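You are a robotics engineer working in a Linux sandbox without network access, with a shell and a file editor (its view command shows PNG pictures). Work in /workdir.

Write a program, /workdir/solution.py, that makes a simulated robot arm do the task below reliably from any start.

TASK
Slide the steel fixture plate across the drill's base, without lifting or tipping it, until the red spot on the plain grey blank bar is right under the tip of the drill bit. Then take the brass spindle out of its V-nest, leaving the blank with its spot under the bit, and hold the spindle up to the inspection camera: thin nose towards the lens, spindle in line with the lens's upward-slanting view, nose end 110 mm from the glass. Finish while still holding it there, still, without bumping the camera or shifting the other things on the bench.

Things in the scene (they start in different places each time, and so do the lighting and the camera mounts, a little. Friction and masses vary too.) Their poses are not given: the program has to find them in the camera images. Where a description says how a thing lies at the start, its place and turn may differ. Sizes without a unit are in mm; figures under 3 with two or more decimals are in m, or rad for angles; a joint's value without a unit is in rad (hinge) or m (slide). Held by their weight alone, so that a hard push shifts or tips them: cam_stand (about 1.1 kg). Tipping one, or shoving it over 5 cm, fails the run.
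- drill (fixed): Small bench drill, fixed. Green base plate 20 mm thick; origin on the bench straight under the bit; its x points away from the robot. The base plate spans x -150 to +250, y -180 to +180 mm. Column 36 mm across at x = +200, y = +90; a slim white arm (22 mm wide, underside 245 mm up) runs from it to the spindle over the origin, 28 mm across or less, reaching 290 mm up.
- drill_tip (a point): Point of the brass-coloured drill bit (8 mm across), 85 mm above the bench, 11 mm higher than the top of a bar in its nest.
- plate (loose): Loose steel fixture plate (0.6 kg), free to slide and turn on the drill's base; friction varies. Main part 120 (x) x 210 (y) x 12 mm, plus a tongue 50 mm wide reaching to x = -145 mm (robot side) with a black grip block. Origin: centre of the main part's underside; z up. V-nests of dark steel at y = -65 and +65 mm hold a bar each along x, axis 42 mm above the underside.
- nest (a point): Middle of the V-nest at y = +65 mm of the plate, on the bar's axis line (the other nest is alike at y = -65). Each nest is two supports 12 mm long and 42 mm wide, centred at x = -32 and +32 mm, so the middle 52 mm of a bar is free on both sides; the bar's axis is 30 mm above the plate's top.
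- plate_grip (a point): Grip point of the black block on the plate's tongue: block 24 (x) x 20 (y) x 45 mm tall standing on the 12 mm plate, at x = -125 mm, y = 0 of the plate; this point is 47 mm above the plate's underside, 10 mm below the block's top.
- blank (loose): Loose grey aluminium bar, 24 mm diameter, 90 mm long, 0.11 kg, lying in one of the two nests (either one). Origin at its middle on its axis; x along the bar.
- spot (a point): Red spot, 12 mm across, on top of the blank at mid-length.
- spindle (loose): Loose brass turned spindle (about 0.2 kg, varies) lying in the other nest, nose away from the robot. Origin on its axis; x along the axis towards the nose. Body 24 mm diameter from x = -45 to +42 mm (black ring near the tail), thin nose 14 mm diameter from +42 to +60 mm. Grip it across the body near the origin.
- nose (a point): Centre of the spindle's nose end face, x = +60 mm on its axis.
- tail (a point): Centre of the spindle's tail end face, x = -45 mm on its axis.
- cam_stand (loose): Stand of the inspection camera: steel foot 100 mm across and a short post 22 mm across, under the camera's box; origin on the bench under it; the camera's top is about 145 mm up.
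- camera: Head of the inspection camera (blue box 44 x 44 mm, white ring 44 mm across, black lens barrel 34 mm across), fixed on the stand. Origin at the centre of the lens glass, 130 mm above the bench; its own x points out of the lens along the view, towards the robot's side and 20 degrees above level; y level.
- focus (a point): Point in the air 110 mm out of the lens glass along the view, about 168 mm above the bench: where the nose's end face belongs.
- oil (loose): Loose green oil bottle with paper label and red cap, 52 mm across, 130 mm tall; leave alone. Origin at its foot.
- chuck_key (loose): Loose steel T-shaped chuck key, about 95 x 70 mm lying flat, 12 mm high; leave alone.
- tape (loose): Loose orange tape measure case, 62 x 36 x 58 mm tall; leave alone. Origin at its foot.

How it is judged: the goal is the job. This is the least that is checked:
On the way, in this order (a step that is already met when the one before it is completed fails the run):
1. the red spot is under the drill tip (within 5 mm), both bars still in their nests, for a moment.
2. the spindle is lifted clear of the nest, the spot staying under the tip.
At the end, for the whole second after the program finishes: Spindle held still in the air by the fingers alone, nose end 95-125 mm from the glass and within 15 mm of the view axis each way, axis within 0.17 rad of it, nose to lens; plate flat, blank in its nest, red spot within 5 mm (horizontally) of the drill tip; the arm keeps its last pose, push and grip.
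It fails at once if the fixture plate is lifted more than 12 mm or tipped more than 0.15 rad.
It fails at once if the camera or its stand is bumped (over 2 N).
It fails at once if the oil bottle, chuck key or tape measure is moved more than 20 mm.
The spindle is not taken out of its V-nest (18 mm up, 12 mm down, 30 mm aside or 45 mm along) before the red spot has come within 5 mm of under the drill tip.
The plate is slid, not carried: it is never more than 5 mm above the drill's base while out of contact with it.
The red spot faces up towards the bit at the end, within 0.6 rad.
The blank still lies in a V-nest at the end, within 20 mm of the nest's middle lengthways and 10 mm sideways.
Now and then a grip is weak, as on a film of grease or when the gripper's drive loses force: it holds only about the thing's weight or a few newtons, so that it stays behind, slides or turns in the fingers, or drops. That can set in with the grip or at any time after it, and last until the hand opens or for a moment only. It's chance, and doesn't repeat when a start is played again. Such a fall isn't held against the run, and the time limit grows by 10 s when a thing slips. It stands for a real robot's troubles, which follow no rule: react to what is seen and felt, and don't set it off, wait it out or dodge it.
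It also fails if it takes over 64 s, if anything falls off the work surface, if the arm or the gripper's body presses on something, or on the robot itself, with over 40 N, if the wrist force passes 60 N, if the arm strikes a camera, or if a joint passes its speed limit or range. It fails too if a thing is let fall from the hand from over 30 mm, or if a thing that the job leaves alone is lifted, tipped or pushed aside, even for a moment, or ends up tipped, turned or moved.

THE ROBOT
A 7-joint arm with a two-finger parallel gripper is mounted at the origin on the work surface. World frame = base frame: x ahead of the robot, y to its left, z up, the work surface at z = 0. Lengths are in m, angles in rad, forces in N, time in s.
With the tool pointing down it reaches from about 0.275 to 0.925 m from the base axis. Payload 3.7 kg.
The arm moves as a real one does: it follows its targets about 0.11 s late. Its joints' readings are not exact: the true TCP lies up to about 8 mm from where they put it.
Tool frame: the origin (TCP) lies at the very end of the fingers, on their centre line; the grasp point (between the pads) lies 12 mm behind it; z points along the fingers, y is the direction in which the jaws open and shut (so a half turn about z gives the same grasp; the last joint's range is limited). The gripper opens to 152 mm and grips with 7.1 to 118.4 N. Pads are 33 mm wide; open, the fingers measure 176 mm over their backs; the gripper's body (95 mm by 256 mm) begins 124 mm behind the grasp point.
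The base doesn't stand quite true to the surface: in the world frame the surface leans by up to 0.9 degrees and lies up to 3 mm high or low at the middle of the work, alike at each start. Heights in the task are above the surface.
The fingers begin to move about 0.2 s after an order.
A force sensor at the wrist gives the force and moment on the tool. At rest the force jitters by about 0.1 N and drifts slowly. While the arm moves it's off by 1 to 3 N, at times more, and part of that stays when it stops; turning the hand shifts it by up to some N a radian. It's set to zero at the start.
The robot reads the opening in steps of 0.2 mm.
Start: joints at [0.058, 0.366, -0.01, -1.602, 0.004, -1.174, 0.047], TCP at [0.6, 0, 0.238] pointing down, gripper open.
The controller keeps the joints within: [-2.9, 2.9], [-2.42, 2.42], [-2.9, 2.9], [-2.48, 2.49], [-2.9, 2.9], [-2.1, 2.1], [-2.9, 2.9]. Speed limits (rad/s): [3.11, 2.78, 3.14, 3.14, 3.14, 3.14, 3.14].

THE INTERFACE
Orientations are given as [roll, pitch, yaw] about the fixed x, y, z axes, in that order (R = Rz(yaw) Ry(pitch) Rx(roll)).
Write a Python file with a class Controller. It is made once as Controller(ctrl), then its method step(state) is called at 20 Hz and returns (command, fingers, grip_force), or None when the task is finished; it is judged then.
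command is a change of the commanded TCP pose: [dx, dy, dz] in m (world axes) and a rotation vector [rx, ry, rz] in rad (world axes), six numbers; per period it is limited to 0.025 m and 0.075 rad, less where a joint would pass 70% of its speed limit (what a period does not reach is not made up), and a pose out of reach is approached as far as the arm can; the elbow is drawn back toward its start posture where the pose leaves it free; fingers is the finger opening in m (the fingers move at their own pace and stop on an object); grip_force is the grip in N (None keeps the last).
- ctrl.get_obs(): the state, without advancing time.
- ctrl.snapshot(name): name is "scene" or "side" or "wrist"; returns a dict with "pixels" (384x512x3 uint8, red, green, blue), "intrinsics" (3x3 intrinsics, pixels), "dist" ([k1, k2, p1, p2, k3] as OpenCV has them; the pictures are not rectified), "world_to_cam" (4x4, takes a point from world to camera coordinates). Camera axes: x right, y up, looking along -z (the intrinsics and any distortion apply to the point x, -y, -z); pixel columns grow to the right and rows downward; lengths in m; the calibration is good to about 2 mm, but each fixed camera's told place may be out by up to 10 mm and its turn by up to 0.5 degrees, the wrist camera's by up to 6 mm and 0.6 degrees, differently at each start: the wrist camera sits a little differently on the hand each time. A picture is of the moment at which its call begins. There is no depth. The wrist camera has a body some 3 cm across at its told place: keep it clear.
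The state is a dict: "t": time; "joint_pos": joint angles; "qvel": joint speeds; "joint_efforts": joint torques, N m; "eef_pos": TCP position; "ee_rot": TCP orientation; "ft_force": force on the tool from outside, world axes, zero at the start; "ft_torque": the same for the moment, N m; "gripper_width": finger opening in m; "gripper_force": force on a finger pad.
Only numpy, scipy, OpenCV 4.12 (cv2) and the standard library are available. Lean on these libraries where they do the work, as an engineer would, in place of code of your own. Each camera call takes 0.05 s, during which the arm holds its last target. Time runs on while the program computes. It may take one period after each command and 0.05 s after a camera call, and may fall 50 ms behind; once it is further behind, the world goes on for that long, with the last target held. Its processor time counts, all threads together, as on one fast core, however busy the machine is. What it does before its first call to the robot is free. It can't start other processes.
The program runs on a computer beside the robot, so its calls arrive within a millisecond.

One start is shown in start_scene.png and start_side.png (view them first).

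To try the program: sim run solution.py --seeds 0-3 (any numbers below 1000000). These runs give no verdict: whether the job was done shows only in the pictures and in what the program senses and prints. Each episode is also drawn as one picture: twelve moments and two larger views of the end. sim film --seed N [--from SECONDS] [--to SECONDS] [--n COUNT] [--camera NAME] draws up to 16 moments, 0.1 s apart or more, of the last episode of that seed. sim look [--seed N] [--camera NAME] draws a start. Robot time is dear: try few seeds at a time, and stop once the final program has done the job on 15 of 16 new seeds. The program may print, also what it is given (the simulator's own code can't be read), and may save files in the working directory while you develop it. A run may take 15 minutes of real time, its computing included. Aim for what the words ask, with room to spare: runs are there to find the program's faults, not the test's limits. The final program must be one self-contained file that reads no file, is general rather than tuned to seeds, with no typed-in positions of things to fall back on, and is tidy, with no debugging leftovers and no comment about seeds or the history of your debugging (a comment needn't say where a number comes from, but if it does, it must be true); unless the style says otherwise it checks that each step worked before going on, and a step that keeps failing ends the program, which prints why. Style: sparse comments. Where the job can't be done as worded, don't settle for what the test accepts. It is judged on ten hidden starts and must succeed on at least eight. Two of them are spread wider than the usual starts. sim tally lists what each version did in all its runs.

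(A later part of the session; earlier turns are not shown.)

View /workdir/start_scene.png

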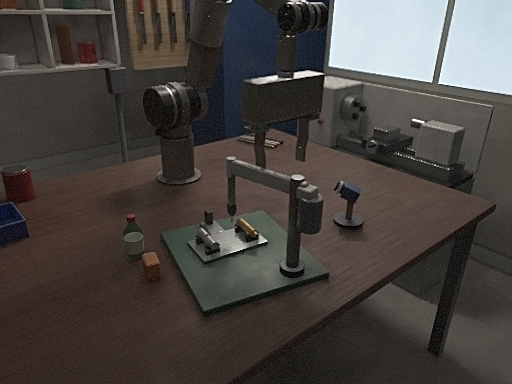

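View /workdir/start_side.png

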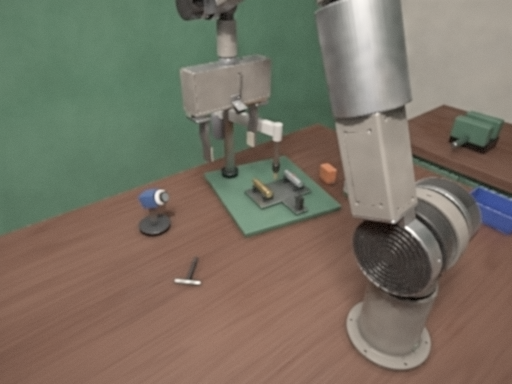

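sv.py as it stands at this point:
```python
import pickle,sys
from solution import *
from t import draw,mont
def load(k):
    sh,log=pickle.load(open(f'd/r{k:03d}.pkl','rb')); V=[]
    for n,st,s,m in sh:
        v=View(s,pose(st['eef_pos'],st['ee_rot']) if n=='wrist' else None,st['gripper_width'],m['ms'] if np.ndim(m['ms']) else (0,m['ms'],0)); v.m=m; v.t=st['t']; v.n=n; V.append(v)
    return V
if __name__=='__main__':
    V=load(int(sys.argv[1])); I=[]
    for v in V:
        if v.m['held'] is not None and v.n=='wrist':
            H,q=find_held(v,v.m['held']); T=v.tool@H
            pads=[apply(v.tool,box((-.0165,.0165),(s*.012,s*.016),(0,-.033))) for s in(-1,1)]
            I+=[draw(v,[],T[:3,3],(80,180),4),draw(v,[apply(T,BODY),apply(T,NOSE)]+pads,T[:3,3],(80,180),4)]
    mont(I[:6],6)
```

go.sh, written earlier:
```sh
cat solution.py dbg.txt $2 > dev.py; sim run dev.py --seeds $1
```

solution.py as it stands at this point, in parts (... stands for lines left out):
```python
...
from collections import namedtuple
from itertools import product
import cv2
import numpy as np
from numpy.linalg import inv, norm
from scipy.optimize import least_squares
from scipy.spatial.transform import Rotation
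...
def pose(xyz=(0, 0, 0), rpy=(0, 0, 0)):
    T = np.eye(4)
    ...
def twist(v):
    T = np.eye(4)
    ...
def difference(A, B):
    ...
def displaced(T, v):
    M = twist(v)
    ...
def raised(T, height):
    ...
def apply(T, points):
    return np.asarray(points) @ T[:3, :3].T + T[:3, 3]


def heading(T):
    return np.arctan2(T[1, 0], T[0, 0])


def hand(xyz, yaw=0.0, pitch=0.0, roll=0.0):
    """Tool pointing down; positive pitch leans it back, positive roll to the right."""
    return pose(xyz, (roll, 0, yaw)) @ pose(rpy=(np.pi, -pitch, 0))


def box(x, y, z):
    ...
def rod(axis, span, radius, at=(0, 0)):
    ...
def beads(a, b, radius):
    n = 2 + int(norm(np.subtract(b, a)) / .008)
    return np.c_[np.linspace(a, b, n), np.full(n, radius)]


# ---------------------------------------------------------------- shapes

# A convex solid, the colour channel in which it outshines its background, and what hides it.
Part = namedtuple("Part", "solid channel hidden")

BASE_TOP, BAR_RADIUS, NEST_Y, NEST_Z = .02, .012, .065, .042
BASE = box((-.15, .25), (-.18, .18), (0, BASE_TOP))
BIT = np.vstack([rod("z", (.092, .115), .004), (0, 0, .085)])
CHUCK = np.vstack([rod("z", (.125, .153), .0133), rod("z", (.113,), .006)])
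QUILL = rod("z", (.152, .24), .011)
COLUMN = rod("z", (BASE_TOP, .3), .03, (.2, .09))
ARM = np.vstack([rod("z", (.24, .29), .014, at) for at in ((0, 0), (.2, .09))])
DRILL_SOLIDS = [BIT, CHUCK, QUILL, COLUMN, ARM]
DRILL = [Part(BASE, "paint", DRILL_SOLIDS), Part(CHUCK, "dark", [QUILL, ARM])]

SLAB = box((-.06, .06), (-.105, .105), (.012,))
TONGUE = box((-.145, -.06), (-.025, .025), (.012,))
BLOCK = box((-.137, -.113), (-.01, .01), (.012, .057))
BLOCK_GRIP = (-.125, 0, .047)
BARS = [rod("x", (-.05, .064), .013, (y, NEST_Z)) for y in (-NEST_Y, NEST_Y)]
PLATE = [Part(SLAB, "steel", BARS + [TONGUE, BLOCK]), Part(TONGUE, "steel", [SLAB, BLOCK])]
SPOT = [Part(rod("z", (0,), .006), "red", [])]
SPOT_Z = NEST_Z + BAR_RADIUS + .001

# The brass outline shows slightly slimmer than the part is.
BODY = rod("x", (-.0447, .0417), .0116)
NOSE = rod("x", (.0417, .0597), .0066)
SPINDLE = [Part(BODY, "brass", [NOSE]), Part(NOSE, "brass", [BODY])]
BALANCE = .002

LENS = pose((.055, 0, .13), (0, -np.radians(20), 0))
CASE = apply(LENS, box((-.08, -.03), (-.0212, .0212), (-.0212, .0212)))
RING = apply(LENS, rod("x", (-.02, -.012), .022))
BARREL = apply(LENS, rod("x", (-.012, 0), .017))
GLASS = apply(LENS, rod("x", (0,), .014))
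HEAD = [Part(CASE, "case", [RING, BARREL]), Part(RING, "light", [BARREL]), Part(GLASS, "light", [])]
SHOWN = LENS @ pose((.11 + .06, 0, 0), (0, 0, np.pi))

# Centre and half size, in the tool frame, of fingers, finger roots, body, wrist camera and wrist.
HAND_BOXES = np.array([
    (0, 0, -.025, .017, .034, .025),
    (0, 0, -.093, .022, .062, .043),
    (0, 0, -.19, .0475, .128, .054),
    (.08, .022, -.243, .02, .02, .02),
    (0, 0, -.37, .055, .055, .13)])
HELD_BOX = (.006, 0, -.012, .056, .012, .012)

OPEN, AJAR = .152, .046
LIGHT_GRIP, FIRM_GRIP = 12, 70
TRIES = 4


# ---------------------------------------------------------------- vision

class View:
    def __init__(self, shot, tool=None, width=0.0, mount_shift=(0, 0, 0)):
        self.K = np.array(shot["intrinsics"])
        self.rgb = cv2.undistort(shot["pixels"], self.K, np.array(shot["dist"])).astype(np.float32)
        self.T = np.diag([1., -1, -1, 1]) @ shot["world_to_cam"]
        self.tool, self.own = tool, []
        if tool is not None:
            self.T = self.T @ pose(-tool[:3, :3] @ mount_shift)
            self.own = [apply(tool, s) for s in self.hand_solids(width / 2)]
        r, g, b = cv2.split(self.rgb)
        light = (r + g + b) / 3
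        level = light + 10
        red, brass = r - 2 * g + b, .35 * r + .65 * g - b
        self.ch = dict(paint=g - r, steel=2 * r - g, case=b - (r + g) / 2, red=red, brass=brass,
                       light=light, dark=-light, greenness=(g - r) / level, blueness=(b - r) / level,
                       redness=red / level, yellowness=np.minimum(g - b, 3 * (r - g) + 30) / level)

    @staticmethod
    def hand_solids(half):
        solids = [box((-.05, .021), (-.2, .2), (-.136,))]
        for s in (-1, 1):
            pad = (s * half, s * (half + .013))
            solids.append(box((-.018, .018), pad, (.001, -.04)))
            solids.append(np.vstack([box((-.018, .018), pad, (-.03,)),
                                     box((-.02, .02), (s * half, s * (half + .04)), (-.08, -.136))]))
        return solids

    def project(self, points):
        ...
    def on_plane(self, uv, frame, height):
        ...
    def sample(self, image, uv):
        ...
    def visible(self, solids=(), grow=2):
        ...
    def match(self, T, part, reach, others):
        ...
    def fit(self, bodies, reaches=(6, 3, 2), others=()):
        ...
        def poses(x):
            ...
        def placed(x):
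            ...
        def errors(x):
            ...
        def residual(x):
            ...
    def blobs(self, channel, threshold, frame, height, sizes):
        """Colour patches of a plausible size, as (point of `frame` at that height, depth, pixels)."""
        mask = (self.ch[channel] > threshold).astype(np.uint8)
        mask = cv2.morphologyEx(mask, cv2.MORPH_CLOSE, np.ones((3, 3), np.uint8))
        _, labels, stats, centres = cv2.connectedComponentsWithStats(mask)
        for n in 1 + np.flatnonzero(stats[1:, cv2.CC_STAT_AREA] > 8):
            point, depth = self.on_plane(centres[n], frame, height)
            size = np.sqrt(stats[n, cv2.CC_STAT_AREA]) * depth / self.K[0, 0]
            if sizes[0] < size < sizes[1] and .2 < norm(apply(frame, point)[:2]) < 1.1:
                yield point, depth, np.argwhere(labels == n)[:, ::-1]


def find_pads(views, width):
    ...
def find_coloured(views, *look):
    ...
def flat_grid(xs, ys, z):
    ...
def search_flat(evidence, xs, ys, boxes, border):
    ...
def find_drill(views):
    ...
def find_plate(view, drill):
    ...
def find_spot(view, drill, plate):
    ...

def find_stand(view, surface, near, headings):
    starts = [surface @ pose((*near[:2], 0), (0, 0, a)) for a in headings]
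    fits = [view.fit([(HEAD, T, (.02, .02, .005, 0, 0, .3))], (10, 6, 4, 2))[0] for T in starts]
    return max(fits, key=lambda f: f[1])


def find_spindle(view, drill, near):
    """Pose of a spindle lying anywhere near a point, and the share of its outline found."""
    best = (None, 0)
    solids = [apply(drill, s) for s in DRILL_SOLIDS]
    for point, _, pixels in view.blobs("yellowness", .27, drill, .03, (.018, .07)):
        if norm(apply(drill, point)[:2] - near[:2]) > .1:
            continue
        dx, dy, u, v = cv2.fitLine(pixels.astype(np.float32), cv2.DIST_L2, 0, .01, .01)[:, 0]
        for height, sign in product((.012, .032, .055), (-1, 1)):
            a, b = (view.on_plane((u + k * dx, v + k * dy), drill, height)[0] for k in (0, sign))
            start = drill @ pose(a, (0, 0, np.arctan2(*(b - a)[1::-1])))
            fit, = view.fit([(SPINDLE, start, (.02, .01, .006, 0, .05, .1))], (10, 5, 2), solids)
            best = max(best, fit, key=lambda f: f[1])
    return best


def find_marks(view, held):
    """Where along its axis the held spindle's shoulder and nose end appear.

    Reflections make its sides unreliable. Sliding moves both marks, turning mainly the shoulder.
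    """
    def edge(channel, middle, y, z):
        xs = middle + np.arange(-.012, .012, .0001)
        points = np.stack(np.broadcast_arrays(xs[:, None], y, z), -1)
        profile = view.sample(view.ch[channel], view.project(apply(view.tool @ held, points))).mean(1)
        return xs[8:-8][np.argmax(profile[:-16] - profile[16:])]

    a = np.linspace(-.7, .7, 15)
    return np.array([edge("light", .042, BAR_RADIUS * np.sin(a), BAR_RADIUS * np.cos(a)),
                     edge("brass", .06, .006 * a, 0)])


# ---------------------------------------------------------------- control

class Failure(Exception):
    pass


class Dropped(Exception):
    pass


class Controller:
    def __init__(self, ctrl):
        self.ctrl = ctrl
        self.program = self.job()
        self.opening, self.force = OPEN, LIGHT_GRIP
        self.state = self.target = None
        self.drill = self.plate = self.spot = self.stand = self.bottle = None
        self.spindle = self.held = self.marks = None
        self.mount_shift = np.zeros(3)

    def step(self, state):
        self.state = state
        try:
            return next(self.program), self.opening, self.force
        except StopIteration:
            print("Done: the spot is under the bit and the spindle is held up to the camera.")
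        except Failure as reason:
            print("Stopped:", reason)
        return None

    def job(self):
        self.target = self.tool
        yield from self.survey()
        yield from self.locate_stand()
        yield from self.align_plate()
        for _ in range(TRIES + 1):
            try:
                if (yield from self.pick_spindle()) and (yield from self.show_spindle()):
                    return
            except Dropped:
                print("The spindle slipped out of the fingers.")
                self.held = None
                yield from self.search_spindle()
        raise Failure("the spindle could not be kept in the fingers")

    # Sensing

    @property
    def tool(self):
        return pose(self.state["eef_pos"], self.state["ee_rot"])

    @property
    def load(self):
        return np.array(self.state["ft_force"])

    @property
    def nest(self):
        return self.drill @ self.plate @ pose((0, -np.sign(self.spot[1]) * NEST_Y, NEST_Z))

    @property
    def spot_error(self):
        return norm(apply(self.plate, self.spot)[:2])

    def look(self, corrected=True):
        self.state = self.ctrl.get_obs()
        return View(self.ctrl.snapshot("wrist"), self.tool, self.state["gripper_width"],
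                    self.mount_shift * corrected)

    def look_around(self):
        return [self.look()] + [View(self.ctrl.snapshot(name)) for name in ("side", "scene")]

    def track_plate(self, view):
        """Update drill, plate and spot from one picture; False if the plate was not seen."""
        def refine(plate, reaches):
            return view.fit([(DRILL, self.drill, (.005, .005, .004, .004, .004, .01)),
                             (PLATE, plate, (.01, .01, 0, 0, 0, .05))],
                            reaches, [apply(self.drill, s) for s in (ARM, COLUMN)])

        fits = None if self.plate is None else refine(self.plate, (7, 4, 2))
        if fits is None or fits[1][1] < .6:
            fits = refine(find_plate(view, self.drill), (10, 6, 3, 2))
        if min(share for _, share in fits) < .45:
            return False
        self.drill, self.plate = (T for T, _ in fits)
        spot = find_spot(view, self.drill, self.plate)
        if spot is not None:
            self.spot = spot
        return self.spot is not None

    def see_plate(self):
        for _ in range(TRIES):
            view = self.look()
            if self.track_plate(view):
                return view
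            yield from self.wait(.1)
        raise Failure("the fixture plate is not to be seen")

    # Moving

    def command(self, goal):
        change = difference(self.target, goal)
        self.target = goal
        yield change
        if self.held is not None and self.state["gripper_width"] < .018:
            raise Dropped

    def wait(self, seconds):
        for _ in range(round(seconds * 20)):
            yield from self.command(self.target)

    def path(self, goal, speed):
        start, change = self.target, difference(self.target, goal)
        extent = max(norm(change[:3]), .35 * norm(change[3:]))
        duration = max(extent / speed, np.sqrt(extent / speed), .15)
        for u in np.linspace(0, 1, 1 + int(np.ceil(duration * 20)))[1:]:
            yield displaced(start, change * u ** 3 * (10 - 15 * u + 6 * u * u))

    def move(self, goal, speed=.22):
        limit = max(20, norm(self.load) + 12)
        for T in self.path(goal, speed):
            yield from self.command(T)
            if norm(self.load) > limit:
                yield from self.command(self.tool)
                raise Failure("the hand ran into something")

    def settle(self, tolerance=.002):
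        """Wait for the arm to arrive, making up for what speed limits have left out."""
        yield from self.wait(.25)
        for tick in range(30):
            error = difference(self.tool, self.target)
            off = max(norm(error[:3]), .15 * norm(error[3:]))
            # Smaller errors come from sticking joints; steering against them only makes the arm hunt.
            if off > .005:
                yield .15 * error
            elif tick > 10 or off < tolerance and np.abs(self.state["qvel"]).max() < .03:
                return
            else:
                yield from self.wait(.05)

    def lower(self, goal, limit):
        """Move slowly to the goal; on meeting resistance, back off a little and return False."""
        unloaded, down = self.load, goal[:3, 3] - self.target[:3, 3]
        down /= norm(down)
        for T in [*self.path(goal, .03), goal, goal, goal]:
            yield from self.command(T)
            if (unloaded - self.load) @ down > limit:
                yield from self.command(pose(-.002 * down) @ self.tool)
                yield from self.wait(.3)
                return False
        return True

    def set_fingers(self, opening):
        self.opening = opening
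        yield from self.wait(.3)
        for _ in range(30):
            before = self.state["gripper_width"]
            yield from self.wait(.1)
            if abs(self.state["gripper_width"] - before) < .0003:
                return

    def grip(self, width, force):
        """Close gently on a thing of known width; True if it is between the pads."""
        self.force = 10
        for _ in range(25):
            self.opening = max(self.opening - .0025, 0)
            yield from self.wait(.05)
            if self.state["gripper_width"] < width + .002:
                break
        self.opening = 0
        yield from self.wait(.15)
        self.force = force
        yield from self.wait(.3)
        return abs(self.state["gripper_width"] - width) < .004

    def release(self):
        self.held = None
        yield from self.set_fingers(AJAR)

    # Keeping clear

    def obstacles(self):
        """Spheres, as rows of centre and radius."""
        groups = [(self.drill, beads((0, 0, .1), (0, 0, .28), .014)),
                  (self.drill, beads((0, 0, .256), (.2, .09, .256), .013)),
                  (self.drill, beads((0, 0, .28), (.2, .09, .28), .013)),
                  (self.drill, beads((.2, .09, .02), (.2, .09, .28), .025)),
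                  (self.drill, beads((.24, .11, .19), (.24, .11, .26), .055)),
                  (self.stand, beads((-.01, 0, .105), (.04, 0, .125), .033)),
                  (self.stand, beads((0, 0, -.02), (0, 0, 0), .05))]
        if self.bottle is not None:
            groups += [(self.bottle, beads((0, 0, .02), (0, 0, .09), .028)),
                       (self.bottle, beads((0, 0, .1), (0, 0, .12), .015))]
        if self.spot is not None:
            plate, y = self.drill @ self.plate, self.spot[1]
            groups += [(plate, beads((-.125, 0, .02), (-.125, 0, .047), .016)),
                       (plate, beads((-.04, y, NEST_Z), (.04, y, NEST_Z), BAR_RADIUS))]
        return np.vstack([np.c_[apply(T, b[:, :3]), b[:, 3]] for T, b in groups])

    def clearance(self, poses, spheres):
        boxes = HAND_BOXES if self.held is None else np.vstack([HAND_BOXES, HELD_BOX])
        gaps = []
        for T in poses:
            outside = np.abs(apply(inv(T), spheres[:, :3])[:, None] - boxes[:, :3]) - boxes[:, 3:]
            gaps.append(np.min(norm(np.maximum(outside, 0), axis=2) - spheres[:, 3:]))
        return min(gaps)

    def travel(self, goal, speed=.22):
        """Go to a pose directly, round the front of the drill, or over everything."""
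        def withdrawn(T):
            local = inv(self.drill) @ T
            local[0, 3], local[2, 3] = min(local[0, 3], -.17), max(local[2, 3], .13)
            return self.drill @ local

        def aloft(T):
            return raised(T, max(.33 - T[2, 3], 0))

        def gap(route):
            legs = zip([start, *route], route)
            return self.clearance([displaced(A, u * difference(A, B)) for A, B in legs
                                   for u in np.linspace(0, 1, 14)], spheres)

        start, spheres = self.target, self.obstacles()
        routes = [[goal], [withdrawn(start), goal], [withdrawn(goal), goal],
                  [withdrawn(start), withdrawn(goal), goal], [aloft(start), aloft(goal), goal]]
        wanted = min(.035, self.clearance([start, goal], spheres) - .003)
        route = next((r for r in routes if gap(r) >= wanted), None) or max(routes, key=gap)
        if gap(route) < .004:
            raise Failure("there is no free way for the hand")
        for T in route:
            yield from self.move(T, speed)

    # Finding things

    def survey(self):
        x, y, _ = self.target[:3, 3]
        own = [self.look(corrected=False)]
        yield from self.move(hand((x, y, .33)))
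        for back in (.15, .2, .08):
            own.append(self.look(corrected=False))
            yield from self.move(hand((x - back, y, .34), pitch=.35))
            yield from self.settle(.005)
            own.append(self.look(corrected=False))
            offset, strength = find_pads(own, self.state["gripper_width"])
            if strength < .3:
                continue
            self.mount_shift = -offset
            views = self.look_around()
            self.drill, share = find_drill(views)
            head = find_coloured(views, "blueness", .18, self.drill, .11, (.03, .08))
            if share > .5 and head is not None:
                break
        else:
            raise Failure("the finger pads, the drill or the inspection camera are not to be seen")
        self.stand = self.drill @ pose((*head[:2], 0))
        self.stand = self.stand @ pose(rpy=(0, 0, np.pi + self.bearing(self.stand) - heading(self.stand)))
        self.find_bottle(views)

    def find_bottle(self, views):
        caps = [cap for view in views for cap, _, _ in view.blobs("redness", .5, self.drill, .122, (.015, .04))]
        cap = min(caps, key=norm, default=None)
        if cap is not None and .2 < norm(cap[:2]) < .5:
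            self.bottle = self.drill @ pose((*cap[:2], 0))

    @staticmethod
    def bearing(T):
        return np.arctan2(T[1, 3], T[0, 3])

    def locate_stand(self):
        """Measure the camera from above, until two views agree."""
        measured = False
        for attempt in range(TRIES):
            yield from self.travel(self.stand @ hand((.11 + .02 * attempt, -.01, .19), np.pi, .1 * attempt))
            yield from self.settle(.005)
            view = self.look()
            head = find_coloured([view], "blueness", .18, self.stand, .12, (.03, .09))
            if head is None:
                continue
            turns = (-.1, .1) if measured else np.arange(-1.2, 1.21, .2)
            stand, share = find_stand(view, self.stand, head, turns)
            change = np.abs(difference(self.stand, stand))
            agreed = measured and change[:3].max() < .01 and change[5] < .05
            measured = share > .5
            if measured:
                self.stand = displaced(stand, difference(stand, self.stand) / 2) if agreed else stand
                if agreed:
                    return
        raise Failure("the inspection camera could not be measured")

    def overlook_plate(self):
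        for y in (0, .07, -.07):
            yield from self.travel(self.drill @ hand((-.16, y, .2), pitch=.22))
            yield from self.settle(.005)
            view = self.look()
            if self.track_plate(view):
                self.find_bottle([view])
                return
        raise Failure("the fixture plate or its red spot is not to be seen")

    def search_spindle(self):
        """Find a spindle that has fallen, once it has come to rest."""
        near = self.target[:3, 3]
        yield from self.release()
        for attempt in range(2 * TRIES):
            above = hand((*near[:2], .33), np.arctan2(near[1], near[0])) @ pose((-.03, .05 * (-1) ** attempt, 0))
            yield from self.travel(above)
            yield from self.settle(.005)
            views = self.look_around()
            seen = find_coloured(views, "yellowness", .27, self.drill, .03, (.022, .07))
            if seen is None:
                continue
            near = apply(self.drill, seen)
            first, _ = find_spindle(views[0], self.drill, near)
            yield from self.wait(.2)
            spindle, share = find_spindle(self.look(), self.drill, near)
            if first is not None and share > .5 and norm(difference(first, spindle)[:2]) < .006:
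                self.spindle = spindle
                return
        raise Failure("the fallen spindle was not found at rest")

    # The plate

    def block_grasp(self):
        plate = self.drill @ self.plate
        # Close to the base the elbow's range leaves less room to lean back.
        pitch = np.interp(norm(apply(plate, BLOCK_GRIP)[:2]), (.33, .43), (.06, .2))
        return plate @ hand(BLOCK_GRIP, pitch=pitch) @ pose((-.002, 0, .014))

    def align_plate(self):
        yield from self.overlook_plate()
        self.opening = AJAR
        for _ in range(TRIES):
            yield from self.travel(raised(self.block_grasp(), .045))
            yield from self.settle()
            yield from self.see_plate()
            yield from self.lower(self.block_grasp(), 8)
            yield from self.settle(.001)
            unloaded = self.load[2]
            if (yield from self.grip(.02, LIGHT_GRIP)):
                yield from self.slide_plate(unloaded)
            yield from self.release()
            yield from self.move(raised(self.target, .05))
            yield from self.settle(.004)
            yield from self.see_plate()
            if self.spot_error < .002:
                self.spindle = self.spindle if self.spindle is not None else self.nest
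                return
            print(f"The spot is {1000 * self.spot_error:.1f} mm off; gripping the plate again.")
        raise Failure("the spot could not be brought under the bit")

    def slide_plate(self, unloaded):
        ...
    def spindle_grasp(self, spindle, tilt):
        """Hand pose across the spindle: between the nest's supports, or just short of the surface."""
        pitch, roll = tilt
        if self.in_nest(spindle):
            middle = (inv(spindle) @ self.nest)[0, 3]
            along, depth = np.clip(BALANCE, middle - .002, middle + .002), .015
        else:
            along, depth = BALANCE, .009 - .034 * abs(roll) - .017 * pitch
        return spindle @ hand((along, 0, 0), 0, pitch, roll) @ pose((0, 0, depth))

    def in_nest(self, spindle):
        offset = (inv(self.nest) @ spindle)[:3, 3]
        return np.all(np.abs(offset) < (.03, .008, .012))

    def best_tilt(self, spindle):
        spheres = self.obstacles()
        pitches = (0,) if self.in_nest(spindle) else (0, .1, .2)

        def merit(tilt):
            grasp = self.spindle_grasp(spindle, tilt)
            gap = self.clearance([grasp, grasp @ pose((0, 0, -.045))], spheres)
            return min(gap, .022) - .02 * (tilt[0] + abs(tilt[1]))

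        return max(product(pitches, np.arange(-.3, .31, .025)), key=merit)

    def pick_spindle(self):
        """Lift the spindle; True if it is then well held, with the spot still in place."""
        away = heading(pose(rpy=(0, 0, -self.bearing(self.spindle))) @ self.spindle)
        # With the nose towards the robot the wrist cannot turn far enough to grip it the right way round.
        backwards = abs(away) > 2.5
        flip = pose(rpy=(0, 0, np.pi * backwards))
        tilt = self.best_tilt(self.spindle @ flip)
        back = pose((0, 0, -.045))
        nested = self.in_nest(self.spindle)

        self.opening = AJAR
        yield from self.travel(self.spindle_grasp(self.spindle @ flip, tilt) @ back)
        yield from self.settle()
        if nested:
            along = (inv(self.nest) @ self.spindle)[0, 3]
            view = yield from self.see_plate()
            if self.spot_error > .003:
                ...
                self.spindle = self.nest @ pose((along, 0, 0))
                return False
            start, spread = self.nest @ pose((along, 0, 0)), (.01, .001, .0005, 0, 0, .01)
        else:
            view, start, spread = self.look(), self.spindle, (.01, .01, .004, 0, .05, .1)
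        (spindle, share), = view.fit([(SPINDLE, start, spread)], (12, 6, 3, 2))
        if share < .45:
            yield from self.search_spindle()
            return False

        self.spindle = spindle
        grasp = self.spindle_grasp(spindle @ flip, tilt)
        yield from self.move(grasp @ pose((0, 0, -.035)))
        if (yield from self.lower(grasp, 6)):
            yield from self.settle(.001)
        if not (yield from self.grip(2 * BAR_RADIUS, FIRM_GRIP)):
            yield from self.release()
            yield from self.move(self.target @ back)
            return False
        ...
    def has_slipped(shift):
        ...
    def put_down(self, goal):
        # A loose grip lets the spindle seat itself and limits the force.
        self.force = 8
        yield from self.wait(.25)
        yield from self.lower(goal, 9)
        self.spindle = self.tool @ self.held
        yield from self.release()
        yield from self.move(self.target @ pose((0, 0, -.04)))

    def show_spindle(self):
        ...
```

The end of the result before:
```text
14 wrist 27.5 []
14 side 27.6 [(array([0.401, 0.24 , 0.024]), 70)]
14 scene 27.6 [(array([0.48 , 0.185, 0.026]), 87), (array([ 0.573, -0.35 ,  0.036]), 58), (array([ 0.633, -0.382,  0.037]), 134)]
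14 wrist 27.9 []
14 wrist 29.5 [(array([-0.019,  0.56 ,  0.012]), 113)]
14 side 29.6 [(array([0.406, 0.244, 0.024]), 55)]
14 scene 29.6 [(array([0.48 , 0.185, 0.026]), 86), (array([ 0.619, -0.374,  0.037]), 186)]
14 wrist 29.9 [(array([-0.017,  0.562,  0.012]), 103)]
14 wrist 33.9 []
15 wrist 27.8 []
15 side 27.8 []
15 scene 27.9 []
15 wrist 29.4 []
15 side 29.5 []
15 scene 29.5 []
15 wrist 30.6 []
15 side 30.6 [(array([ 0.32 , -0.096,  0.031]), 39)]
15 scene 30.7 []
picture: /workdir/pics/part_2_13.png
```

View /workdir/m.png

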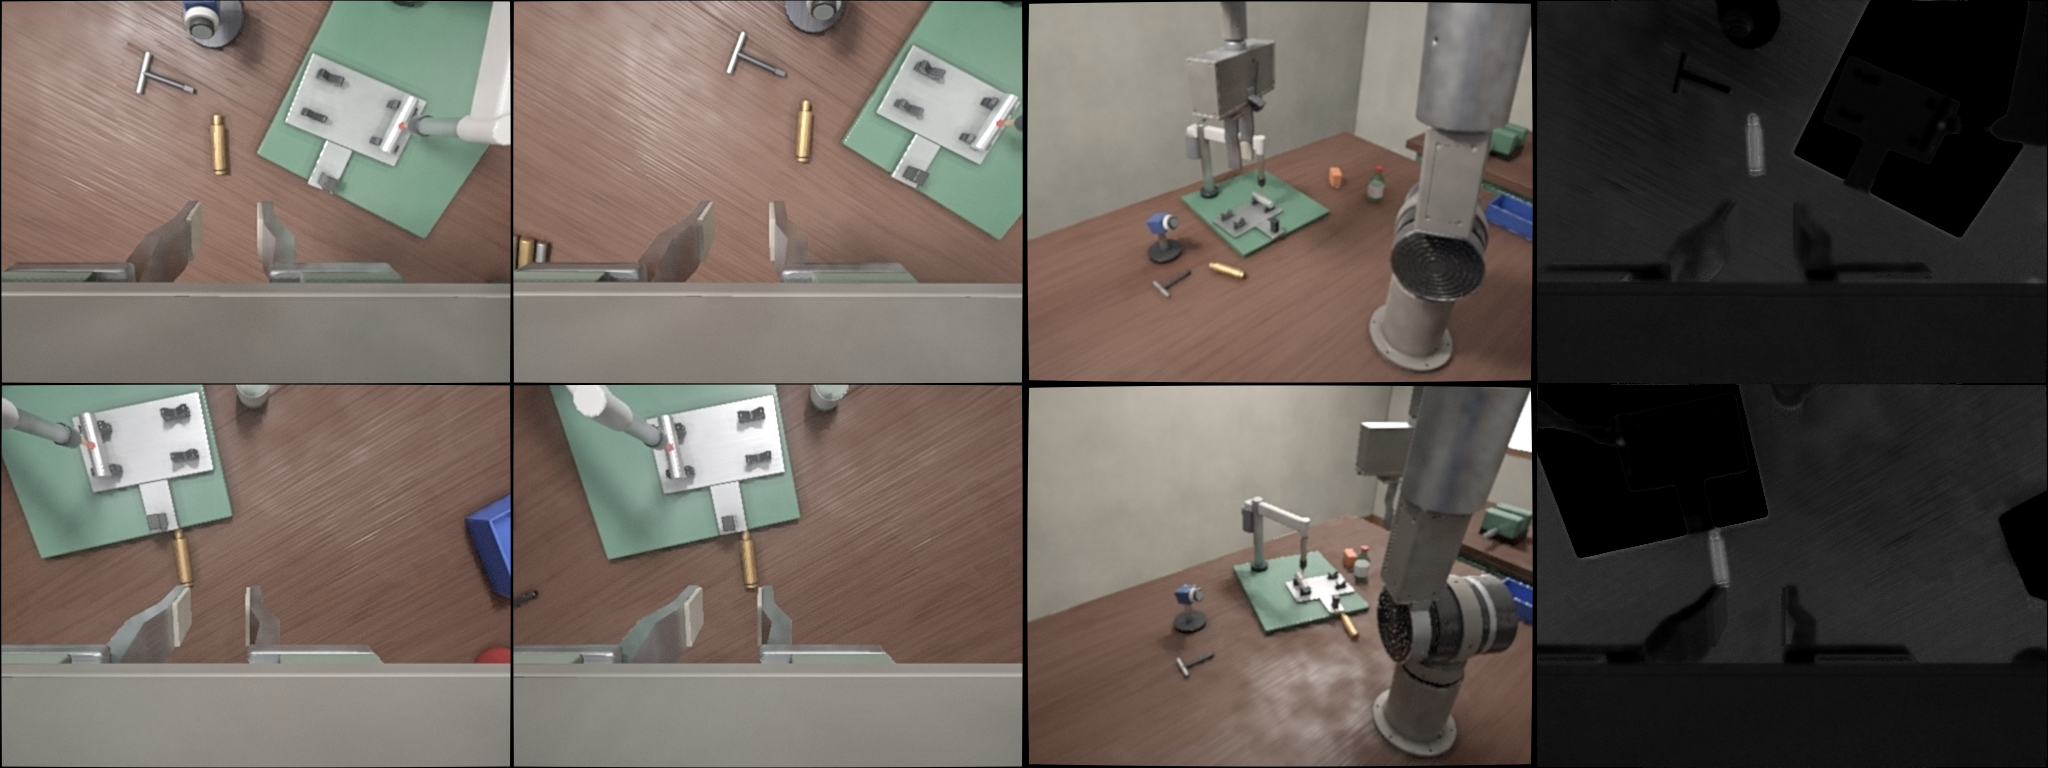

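```bash
cd /workdir; python3 - <<'E'
s=open('solution.py').read()
def rep(a,b):
    global s
    assert a in s,a
    s=s.replace(a,b)
def between(a,b,new):
    global s
    i=s.index(a); j=s.index(b,i) if b else len(s); s=s[:i]+new+s[j:]
rep("np.minimum(g - b, 3 * (r - g) + 30) / level","np.minimum(g - b - .7 * (r - g), 2 * (r - g)) / level")
rep('''        mask = cv2.morphologyEx(mask, cv2.MORPH_CLOSE, np.ones((3, 3), np.uint8))
''','''        for operation in (cv2.MORPH_CLOSE, cv2.MORPH_OPEN):
            mask = cv2.morphologyEx(mask, operation, np.ones((3, 3), np.uint8))
''')
rep('''def hand(xyz''','''def bearing(T):
    return np.arctan2(T[1, 3], T[0, 3])


def unrolled(T):
    return pose(T[:3, 3], (0, -np.arcsin(T[2, 0]), heading(T)))


def lean_limit(point):
    """How far the hand may lean back at bench level before the elbow runs out of range."""
    return np.interp(norm(point[:2]), (.28, .33, .43), (-.1, .05, .2))


def hand(xyz''')
rep('''    @staticmethod
    def bearing(T):
        return np.arctan2(T[1, 3], T[0, 3])

''','')
s=s.replace("self.bearing(","bearing(")
between("        # Close to the base the elbow","    def align_plate",'''        return plate @ hand(BLOCK_GRIP, pitch=lean_limit(apply(plate, BLOCK_GRIP))) @ pose((-.002, 0, .014))

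''')
between("def find_spindle(","def find_marks(",'''def brass_patches(views, drill, near):
    found = [b for v in views for b in v.blobs("yellowness", .07, drill, .03, (.02, .07))]
    return sorted(found, key=lambda b: norm(apply(drill, b[0])[:2] - near[:2]))


def find_spindle(view, drill, near):
    """Pose of a spindle lying anywhere in the picture, or None."""
    solids = [apply(drill, s) for s in DRILL_SOLIDS]
    for _, _, pixels in brass_patches([view], drill, near)[:2]:
        dx, dy, u, v = cv2.fitLine(pixels.astype(np.float32), cv2.DIST_L2, 0, .01, .01)[:, 0]
        fits = []
        for height, sign in product((.012, .035, .06), (-1, 1)):
            a, b = (view.on_plane((u + k * dx, v + k * dy), drill, height)[0] for k in (0, sign))
            start = drill @ pose(a, (0, 0, np.arctan2(*(b - a)[1::-1]))) @ pose((-.003, 0, 0))
            fits += view.fit([(SPINDLE, start, (.02, .01, .002, 0, .03, .1))], (6, 4, 2), solids)
        spindle, share = max(fits, key=lambda f: f[1])
        if share > .45:
            return spindle
    return None


''')
open('solution.py','w').write(s)
E
python3 - <<'E'
from sv import *
import solution,time
np.set_printoptions(precision=3,suppress=True)
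I=[]
for k,t0 in((14,26.5),(15,25.5)):
    V=[v for v in load(k) if v.t>t0]; D=V[0].m['drill']; near=V[0].tool[:3,3]
    for v in V[:8]: print(k,v.n,round(v.t,1),[(apply(D,b[0]),len(b[2])) for b in brass_patches([v],D,near)])
    for v in [v for v in V if v.n=='wrist'][:8]:
        f=v.fit; Q=[]
        def g(*a): r=f(*a); Q.append(r[0][1]); return r
        v.fit=g; t=time.time();S=find_spindle(v,D,near); print(np.array(Q),None if S is None else ((inv(D)@S)[:3,3],round(heading(S),2),S[2,0].round(2)),round(time.time()-t,2))
        if S is not None: I.append(draw(v,[apply(S,BODY),apply(S,NOSE)],S[:3,3],(60,80),4))
mont(I,8)
# head scale
for sc in (1,1.015,1.03):
  H=[Part(apply(LENS,apply(inv(LENS),p.solid)*sc),p.channel,p.hidden) for p in HEAD];o=[]
  for k in range(4,14):
    V=load(k);S=V[-1].m['stand']
    for v in [v for v in V if v.n=='wrist' and 4<v.t<7][:2]:
        (T,q),=v.fit([(H,S,(.02,.02,.005,0,0,.3))],(6,4,2)); o.append([*(inv(S)@T)[:3,3]*1e3,q])
  print(sc,np.mean(o,0))
E
```

View /workdir/m.png

```text
14 wrist 27.5 [(array([0.45 , 0.221, 0.025]), 632)]
14 side 27.6 [(array([0.419, 0.237, 0.024]), 256)]
14 scene 27.6 [(array([0.442, 0.195, 0.025]), 277), (array([ 0.578, -0.35 ,  0.036]), 144), (array([-0.081,  0.526,  0.012]), 105)]
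14 wrist 27.9 [(array([0.45 , 0.221, 0.025]), 613)]
14 wrist 29.5 [(array([0.448, 0.224, 0.025]), 663), (array([-0.033,  0.569,  0.012]), 482)]
14 side 29.6 [(array([0.42 , 0.237, 0.024]), 245)]
14 scene 29.6 [(array([0.441, 0.197, 0.025]), 267), (array([ 0.578, -0.351,  0.036]), 147), (array([-0.081,  0.526,  0.012]), 101)]
14 wrist 29.9 [(array([0.448, 0.224, 0.025]), 661), (array([-0.031,  0.569,  0.012]), 432)]
[0.539 0.494 0.56  0.56  0.427 0.411] (array([-0.169,  0.241,  0.034]), np.float64(0.53), np.float64(0.01)) 0.06
[0.535 0.512 0.56  0.562 0.453 0.447] (array([-0.156,  0.247,  0.034]), np.float64(-2.71), np.float64(-0.01)) 0.06
[0.466 0.551 0.533 0.516 0.378 0.446] (array([-0.173,  0.242,  0.012]), np.float64(0.54), np.float64(0.01)) 0.05
[0.438 0.622 0.567 0.516 0.49  0.439] (array([-0.173,  0.242,  0.012]), np.float64(0.54), np.float64(0.01)) 0.05
[] None 0.0
[] None 0.0
[] None 0.0
[] None 0.0
15 wrist 27.8 [(array([ 0.322, -0.134,  0.031]), 562)]
15 side 27.8 [(array([ 0.314, -0.104,  0.031]), 226)]
15 scene 27.9 [(array([ 0.356, -0.143,  0.031]), 52), (array([ 0.555, -0.396,  0.032]), 154)]
15 wrist 29.4 [(array([ 0.323, -0.13 ,  0.031]), 534)]
15 side 29.5 [(array([ 0.314, -0.103,  0.031]), 226)]
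15 scene 29.5 [(array([ 0.352, -0.141,  0.031]), 42), (array([ 0.555, -0.396,  0.032]), 158)]
15 wrist 30.6 [(array([ 0.323, -0.134,  0.031]), 571)]
15 side 30.6 [(array([ 0.313, -0.103,  0.031]), 231)]
[0.573 0.48  0.532 0.527 0.494 0.349] (array([-0.212, -0.072,  0.012]), np.float64(-0.43), np.float64(-0.0)) 0.06
[0.597 0.531 0.506 0.41  0.459 0.41 ] (array([-0.212, -0.074,  0.012]), np.float64(-0.39), np.float64(-0.0)) 0.06
[0.569 0.48  0.556 0.469 0.514 0.4  ] (array([-0.213, -0.072,  0.012]), np.float64(-0.45), np.float64(-0.0)) 0.06
[0.623 0.541 0.506 0.477 0.471 0.442] (array([-0.212, -0.074,  0.011]), np.float64(-0.41), np.float64(-0.0)) 0.06
[0.588 0.549 0.543 0.45  0.514 0.474] (array([-0.211, -0.071,  0.012]), np.float64(-0.44), np.float64(-0.0)) 0.06
[0.649 0.531 0.494 0.427 0.4   0.389] (array([-0.213, -0.074,  0.011]), np.float64(-0.4), np.float64(-0.0)) 0.05
[0.594 0.459 0.529 0.456 0.529 0.5  ] (array([-0.212, -0.071,  0.012]), np.float64(-0.43), np.float64(-0.0)) 0.05
[0.623 0.588 0.519 0.455 0.464 0.41 ] (array([-0.212, -0.074,  0.012]), np.float64(-0.4), np.float64(-0.0)) 0.06
1 [-0.     0.008  0.071  0.965]
1.015 [ 0.136 -0.208 -4.279  0.96 ]
1.03 [ 0.271 -0.425 -8.643  0.957]
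```

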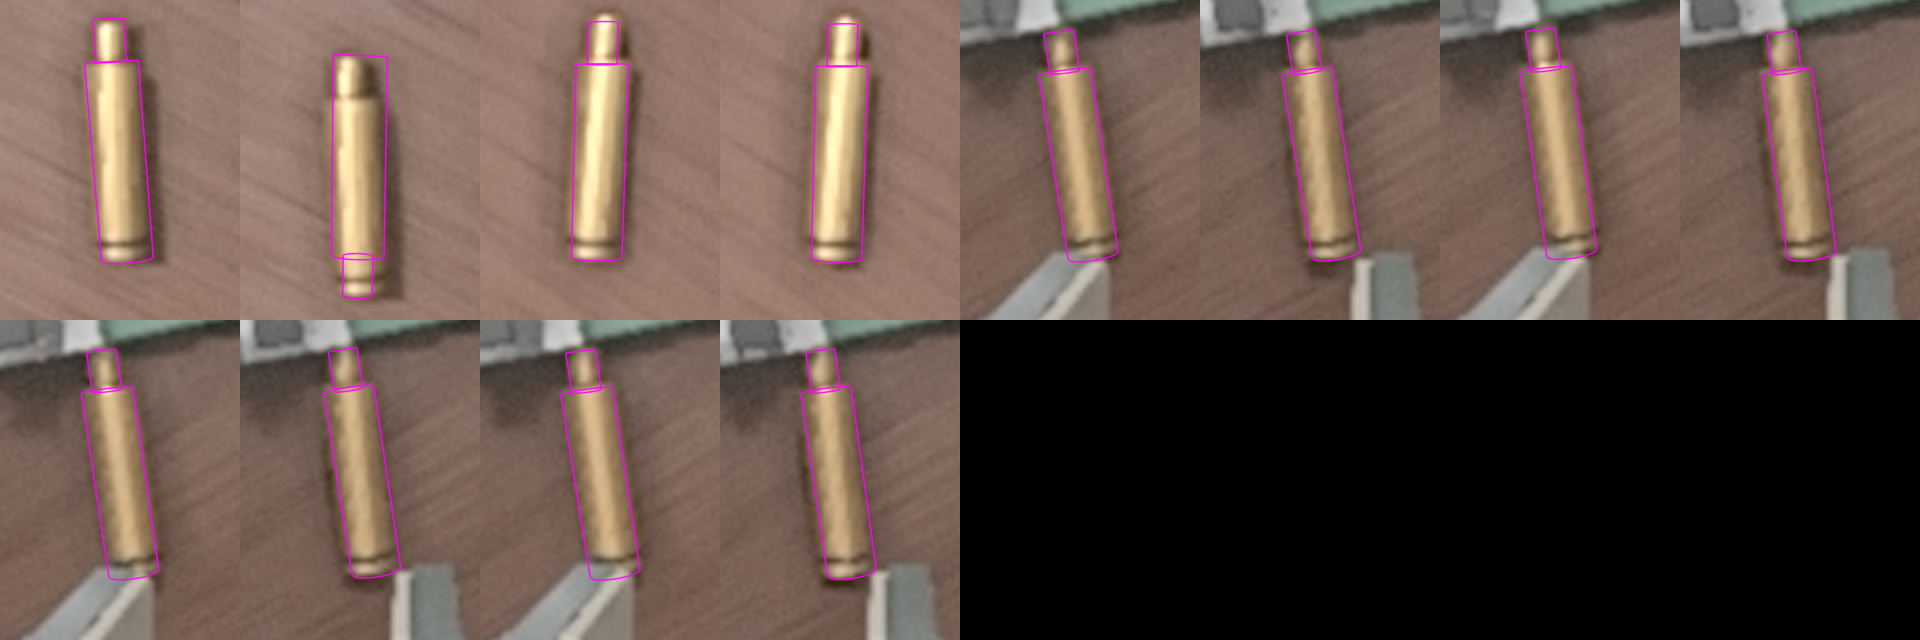

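```bash
cd /workdir; python3 - <<'E'
s=open('solution.py').read()
def rep(a,b):
    global s
    assert a in s,a
    s=s.replace(a,b)
def between(a,b,new):
    global s
    i=s.index(a); j=s.index(b,i) if b else len(s); s=s[:i]+new+s[j:]
between("CASE = ","HEAD = ",'''CASE = apply(LENS, box((-.081, -.0304), (-.0215, .0215), (-.0215, .0215)))
RING = apply(LENS, rod("x", (-.0203, -.0122), .0223))
BARREL = apply(LENS, rod("x", (-.0122, 0), .017))
GLASS = apply(LENS, rod("x", (0,), .0142))
''')
between("def find_spindle(","def find_marks(",'''def resting_point(view, uv, drill, plate):
    """Where, in the drill's frame, a bar's axis seen at this pixel lies, given what is under it."""
    for frame, solid in ((plate, SLAB), (np.eye(4), BASE)):
        point, _ = view.on_plane(uv, drill @ frame, solid[:, 2].max() + BAR_RADIUS)
        if np.all((solid.min(0)[:2] < point[:2]) & (point[:2] < solid.max(0)[:2])):
            return apply(frame, point)
    return view.on_plane(uv, drill, BAR_RADIUS)[0]


def find_spindle(view, drill, plate, nest, near):
    """Pose of a spindle lying in full view, or None."""
    clear = view.visible([apply(drill, s) for s in DRILL_SOLIDS], 0)
    for _, _, pixels in brass_patches([view], drill, near):
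        dx, dy, u, v = cv2.fitLine(pixels.astype(np.float32), cv2.DIST_L2, 0, .01, .01)[:, 0]
        along = (pixels - (u, v)) @ (dx, dy)
        share = (along - along.min()) / np.ptp(along)
        line = [np.array((u, v)) + (along.min() + k * np.ptp(along)) * np.array((dx, dy)) for k in (.06, .5, .94)]
        # The thinner end is the nose.
        if np.sum(share < .16) < np.sum(share > .84):
            line.reverse()
        in_nest, _ = view.on_plane(line[1], nest, 0)
        if abs(in_nest[0] - .007) < .02 and abs(in_nest[1]) < .006:
            return nest @ pose((in_nest[0] - .007, 0, 0))
        tail, middle, nose = (resting_point(view, p, drill, plate) for p in line)
        if middle[2] > max(tail[2], nose[2]) - .001:
            tail, nose = (view.on_plane(p, drill, middle[2])[0] for p in line[::2])
        axis = nose - tail
        if .075 < norm(axis) < .105 and clear[tuple(pixels.T[::-1])].mean() > .9:
            angles = (0, -np.arcsin(axis[2] / norm(axis)), np.arctan2(axis[1], axis[0]))
            return drill @ pose((tail + nose) / 2, angles) @ pose((-.007, 0, 0))
    return None


''')
between("    def search_spindle(","    # The plate",'''    def search_spindle(self):
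        """Find a spindle that has fallen, once it has come to rest, and put right a shifted plate."""
        near = self.target[:3, 3]
        self.held, self.opening = None, OPEN
        for attempt in range(2 * TRIES):
            frame = pose((*near[:2], 0), (0, 0, np.arctan2(near[1], near[0])))
            aside = (0, .05, -.05)[attempt % 3]
            above = [frame @ hand((-.03, aside, z)) for z in (.2, .26, .34)]
            spheres = self.obstacles()
            yield from self.travel(next((T for T in above if self.clearance([T], spheres) > .04), above[-1]))
            yield from self.settle(.005)
            views = self.look_around()
            seen = brass_patches(views[:1], self.drill, near) or brass_patches(views, self.drill, near)
            if not seen:
                continue
            near = apply(self.drill, seen[0][0])
            first, second = (find_spindle(v, self.drill, self.plate, self.nest, near) for v in (views[0], self.look()))
            if first is None or second is None:
                continue
            change = difference(first, second)
            if norm(change[:3]) < .002 and norm(change[3:]) < .1:
                self.spindle = second
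                if self.track_plate(views[0]) and self.spot_error > .003:
                    yield from self.align_plate()
                return
        raise Failure("the fallen spindle was not found at rest")

''')
rep("self.held, self.opening = None, OPEN","self.held, self.opening = None, AJAR")
rep('''                self.held = None
                yield from self.search_spindle()''','''                yield from self.search_spindle()''')
rep("depth = BALANCE, .009 - .034 * abs(roll) - .017 * pitch","depth = BALANCE, .009 - .034 * abs(roll) - .017 * abs(pitch)")
between("    def best_tilt(","    def pick_spindle",'''    def best_tilt(self, spindle):
        """Pitch and roll of the most upright grasp that leaves the hand room."""
        spheres = self.obstacles()
        if self.in_nest(spindle):
            tilts = product([0], np.arange(-.3, .31, .025))
        else:
            tilts = product(np.arange(-.2, .21, .1), np.arange(-.2, .21, .05))

        def merit(tilt):
            grasp = self.spindle_grasp(spindle, tilt)
            gap = self.clearance([grasp, grasp @ BACK], spheres)
            lean = grasp[:2, 2] @ grasp[:2, 3] / norm(grasp[:2, 3])
            return min(gap, .022) - .02 * np.abs(tilt).sum() - .05 * max(lean - lean_limit(grasp[:3, 3]), 0)

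        return max(tilts, key=merit)

''')
rep("TRIES = 4","BACK = pose((0, 0, -.045))\nTRIES = 4")
rep("        back = pose((0, 0, -.045))\n","")
s=s.replace("@ back","@ BACK")
between("        self.opening = AJAR\n        yield from self.travel(self.spindle_grasp","        yield from self.move(grasp @ pose((0, 0, -.035)))",'''        self.opening = AJAR if nested else NARROW
        yield from self.travel(self.spindle_grasp(self.spindle @ flip, tilt) @ BACK)
        yield from self.settle()
        if nested:
            shift = pose(((inv(self.nest) @ self.spindle)[0, 3], 0, 0))
            view = yield from self.see_plate()
            if self.spot_error > .003:
                yield from self.align_plate()
                return False
            start, spread = self.nest @ shift, (.01, .001, .0005, 0, 0, .01)
        else:
            view, start, spread = self.look(), self.spindle, (.01, .01, 0, 0, 0, .1)
        (spindle, share), = view.fit([(SPINDLE, start, spread)], (12, 6, 3, 2))
        if share < .3:
            yield from self.search_spindle()
            return False

        self.spindle = spindle
        grasp = self.spindle_grasp(spindle @ flip, tilt)
        if self.clearance([grasp], self.obstacles()) < .004:
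            print("There is no room for the hand at the spindle.")
            return False
''')
rep("OPEN, AJAR = .152, .046","OPEN, AJAR, NARROW = .152, .046, .04")
rep('''            yield from self.release()
            yield from self.move(self.target @ BACK)
            return False
''','''            print("The fingers missed the spindle.")
            yield from self.release()
            yield from self.move(self.target @ BACK)
            return False
''')
rep("self.spindle = self.tool @ self.held","self.spindle = unrolled(self.tool @ self.held)")
rep("self.spindle = self.spindle if self.spindle is not None else self.nest\n                return","return")
rep('''        yield from self.overlook_plate()
        self.opening = AJAR
''','''        yield from self.overlook_plate()
        nested = self.spindle is None or self.in_nest(self.spindle)
        self.opening = AJAR
''')
rep('''            if self.spot_error < .002:
                return''','''            if self.spot_error < .002:
                if nested:
                    self.spindle = self.nest
                return''')
rep('"the spindle could not be kept in the fingers"','"the spindle could not be picked up and kept in the fingers"')
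open('solution.py','w').write(s)
E
python3 - <<'E'
from sv import *
np.set_printoptions(precision=3,suppress=True)
for k,t0 in((14,26.5),(15,25.5)):
    V=[v for v in load(k) if v.t>t0]; D=V[0].m['drill'];P=V[0].m['plate']; near=V[0].tool[:3,3]
    for v in [v for v in V if v.n=='wrist'][:6]:
        S=find_spindle(v,D,P,D@P@pose((0,.065,.042)),near); print(None if S is None else ((inv(D)@S)[:3,3],round(heading(S),2),S[2,0].round(2)))
E
sh go.sh 13 drop1.txt; sh go.sh 15 drop2.txt; sh go.sh 11 drop3.txt
```

```text
(array([-0.171,  0.244,  0.012]), np.float64(0.5), np.float64(0.01))
(array([-0.172,  0.244,  0.012]), np.float64(0.49), np.float64(0.01))
(array([-0.171,  0.244,  0.012]), np.float64(0.49), np.float64(0.01))
(array([-0.171,  0.244,  0.012]), np.float64(0.49), np.float64(0.01))
None
None
(array([-0.209, -0.073,  0.012]), np.float64(-0.44), np.float64(-0.0))
(array([-0.211, -0.072,  0.012]), np.float64(-0.43), np.float64(-0.0))
(array([-0.21 , -0.073,  0.012]), np.float64(-0.43), np.float64(-0.0))
(array([-0.211, -0.072,  0.012]), np.float64(-0.43), np.float64(-0.0))
(array([-0.209, -0.073,  0.012]), np.float64(-0.43), np.float64(-0.0))
(array([-0.21 , -0.072,  0.012]), np.float64(-0.43), np.float64(-0.0))
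seed 13: ran (45.02 s, 0.27 s of it while the program computed)
  peaks (forces smoothed over 0.04 s; joint_speed as a share of its limit): {'wrist_N': 22.73, 'joint_speed': 0.45}
  printed:
       stand [ 0.6346  0.3227 -0.0025] -2.648 q 0.97
       stand [ 0.6349  0.3229 -0.0033] -2.648 q 0.97
       8.4 plate True D [ 0.6165 -0.0261 -0.0006] 0.00 P [-0.0209  0.0249] -0.149 spot [-29.  -39.6] seen
       9.8 plate True D [ 0.6161 -0.0251 -0.0008] 0.00 P [-0.021  0.025] -0.148 spot [-28.9 -40.1] seen
       17.4 plate True D [ 0.6159 -0.0252 -0.0007] 0.00 P [-0.0083  0.0645] 0.099 spot [ 0.5 -0.3] seen
       tilt [ 0.   -0.25] gap 0.016 bottle [-0.185  -0.3727]
       19.3 plate True D [ 0.6152 -0.0244  0.0017] 0.00 P [-0.0095  0.0639] 0.099 spot [-0.4 -0.6] seen
       marks [42.  60.1] held [-0.0003  0.     -0.0146]
       marks [42.  60.1] held [-0.0003  0.     -0.0146]
       23.6 plate True D [ 0.6155 -0.0246  0.0014] 0.01 P [-0.0096  0.0628] 0.094 spot [-0.6 -2. ] seen
       marks [45. 63.] held [-0.0003  0.     -0.0146]
    The spindle slipped out of the fingers.
       26.8 plate True D [ 0.6157 -0.0274 -0.0014] 0.00 P [-0.0079  0.0638] 0.094 spot [ 1.  -3.3] seen
       28.7 plate True D [ 0.6164 -0.0258 -0.0003] 0.00 P [-0.0083  0.0626] 0.092 spot [ 0.6 -2.1] seen
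       30.1 plate True D [ 0.6161 -0.0254 -0.0009] 0.00 P [-0.0086  0.0634] 0.097 spot [ 0.1 -1.4] seen
       35.2 plate True D [ 0.616  -0.0252 -0.0008] 0.00 P [-0.0081  0.0651] 0.100 spot [0.8 0.1] seen
       tilt [ 0. -0.] gap 0.081 bottle [-0.1846 -0.3729]
       marks [42.3 60.1] held [-0.0001  0.     -0.0088]
       marks [42.3 60.1] held [-0.0001  0.     -0.0088]
       marks [42.3 60.8] held [-0.0001  0.     -0.0088]
       marks [42.2 60.7] held [-0.0001  0.     -0.0088]
    Done: the spot is under the bit and the spindle is held up to the camera.
       end t 43.5 log 16 ms [-0.5  -2.75  4.5 ] Fmax {'align_plate': 23, 'pick_spindle': 24, 'show_spindle': 5} q4min -2.28 q6max -0.32
seed 13 drawn, picture: /workdir/pics/film_33_13.png
1 run
seed 15: ran (45.98 s, 0.28 s of it while the program computed)
  peaks (forces smoothed over 0.04 s; joint_speed as a share of its limit): {'wrist_N': 22.28, 'joint_speed': 0.51}
  printed:
       stand [ 0.64    0.2467 -0.0026] -2.790 q 0.98
       stand [ 0.6401  0.247  -0.0031] -2.791 q 0.99
       8.1 plate True D [ 0.5391 -0.1235 -0.0027] -0.32 P [ 0.0015 -0.0196] -0.043 spot [ 6.3 46. ] seen
       9.7 plate True D [ 0.5403 -0.1233 -0.0023] -0.32 P [ 0.0012 -0.0202] -0.042 spot [ 6.1 45.6] seen
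       18.4 plate True D [ 0.5402 -0.1236 -0.0033] -0.32 P [-0.0064 -0.0655] -0.015 spot [-3.4 -0.3] seen
    The spot is 3.4 mm off; gripping the plate again.
       18.9 plate True D [ 0.5401 -0.1238 -0.0037] -0.32 P [-0.0065 -0.0656] -0.017 spot [-3.1 -0.2] seen
       24.4 plate True D [ 0.5401 -0.1235 -0.0037] -0.32 P [-0.0029 -0.0654] -0.020 spot [0.6 0.4] seen
       tilt [0.   0.23] gap 0.019 bottle [ 0.0473 -0.2522]
       26.8 plate True D [ 0.5373 -0.1217 -0.0015] -0.32 P [-0.0028 -0.0659] -0.020 spot [ 0.7 -0.2] seen
       marks [43.8 61.7] held [-0.0021  0.     -0.0145]
       marks [43.8 61.7] held [-0.0021  0.     -0.0145]
       31.2 plate True D [ 0.5374 -0.122  -0.0011] -0.32 P [-0.0028 -0.0654] -0.020 spot [ 0.7 -0. ] seen
    The spindle slipped out of the fingers.
       34.1 plate True D [ 0.5383 -0.1247 -0.0024] -0.32 P [-0.0027 -0.0645] -0.023 spot [0.5 0.7] seen
       tilt [ 0. -0.] gap 0.042 bottle [ 0.049  -0.2504]
       marks [43.1 60.1] held [-0.0025  0.     -0.0083]
       marks [43.1 60.7] held [-0.0025  0.     -0.0083]
       marks [42.7 60.1] held [-0.0025  0.     -0.0083]
       marks [42.7 60.1] held [-0.0025  0.     -0.0083]
    Done: the spot is under the bit and the spindle is held up to the camera.
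       end t 44.5 log 17 ms [-0.   6.5  5.5] Fmax {'align_plate': 22, 'pick_spindle': 5, 'show_spindle': 5} q4min -2.40 q6max -0.30
seed 15 drawn, picture: /workdir/pics/film_34_15.png
1 run
seed 11: ran (37.26 s, 0.26 s of it while the program computed)
  peaks (forces smoothed over 0.04 s; joint_speed as a share of its limit): {'wrist_N': 21.75, 'joint_speed': 0.41}
  printed:
       stand [ 0.6353  0.395  -0.0037] -2.647 q 0.98
       stand [ 0.6354  0.3949 -0.0033] -2.648 q 0.96
       9.0 plate True D [ 0.583  -0.0532 -0.0013] -0.19 P [-0.0182  0.0242] -0.111 spot [-22.8 -41.1] seen
       10.5 plate True D [ 0.5832 -0.0517 -0.0012] -0.19 P [-0.0184  0.0242] -0.107 spot [-22.8 -41.4] seen
       18.6 plate True D [ 0.583  -0.0519 -0.0009] -0.19 P [-0.0093  0.0652] 0.100 spot [-0.   0.1] seen
       tilt [ 0.  -0.3] gap 0.024 bottle [-0.057  -0.3784]
       20.6 plate True D [ 0.5821 -0.0519  0.0013] -0.19 P [-0.0097  0.0649] 0.098 spot [-0.9 -0.5] seen
       marks [42.9 60.9] held [-0.0025  0.     -0.0153]
       marks [47. 64.] held [-0.0025  0.     -0.0153]
    The spindle slipped while being lifted; gripping it again.
       tilt [ 0.  -0.3] gap 0.024 bottle [-0.056  -0.3783]
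       28.5 plate True D [ 0.5823 -0.052   0.0014] -0.19 P [-0.0098  0.0672] 0.100 spot [-1.   2.2] seen
       marks [42.7 60.3] held [-0.0021  0.     -0.0143]
       marks [42.7 60.4] held [-0.0021  0.     -0.0143]
       32.9 plate True D [ 0.5822 -0.0521  0.0013] -0.19 P [-0.0097  0.0658] 0.097 spot [-0.8  0.5] seen
       marks [42.7 60.3] held [-0.0021  0.     -0.0143]
       marks [42.6 60.3] held [-0.0021  0.     -0.0143]
    Done: the spot is under the bit and the spindle is held up to the camera.
       end t 35.8 log 18 ms [ 4.5 -2.  -1. ] Fmax {'align_plate': 23, 'pick_spindle': 14, 'show_spindle': 4} q4min -2.32 q6max -0.31
seed 11 drawn, picture: /workdir/pics/film_35_11.png
1 run
```

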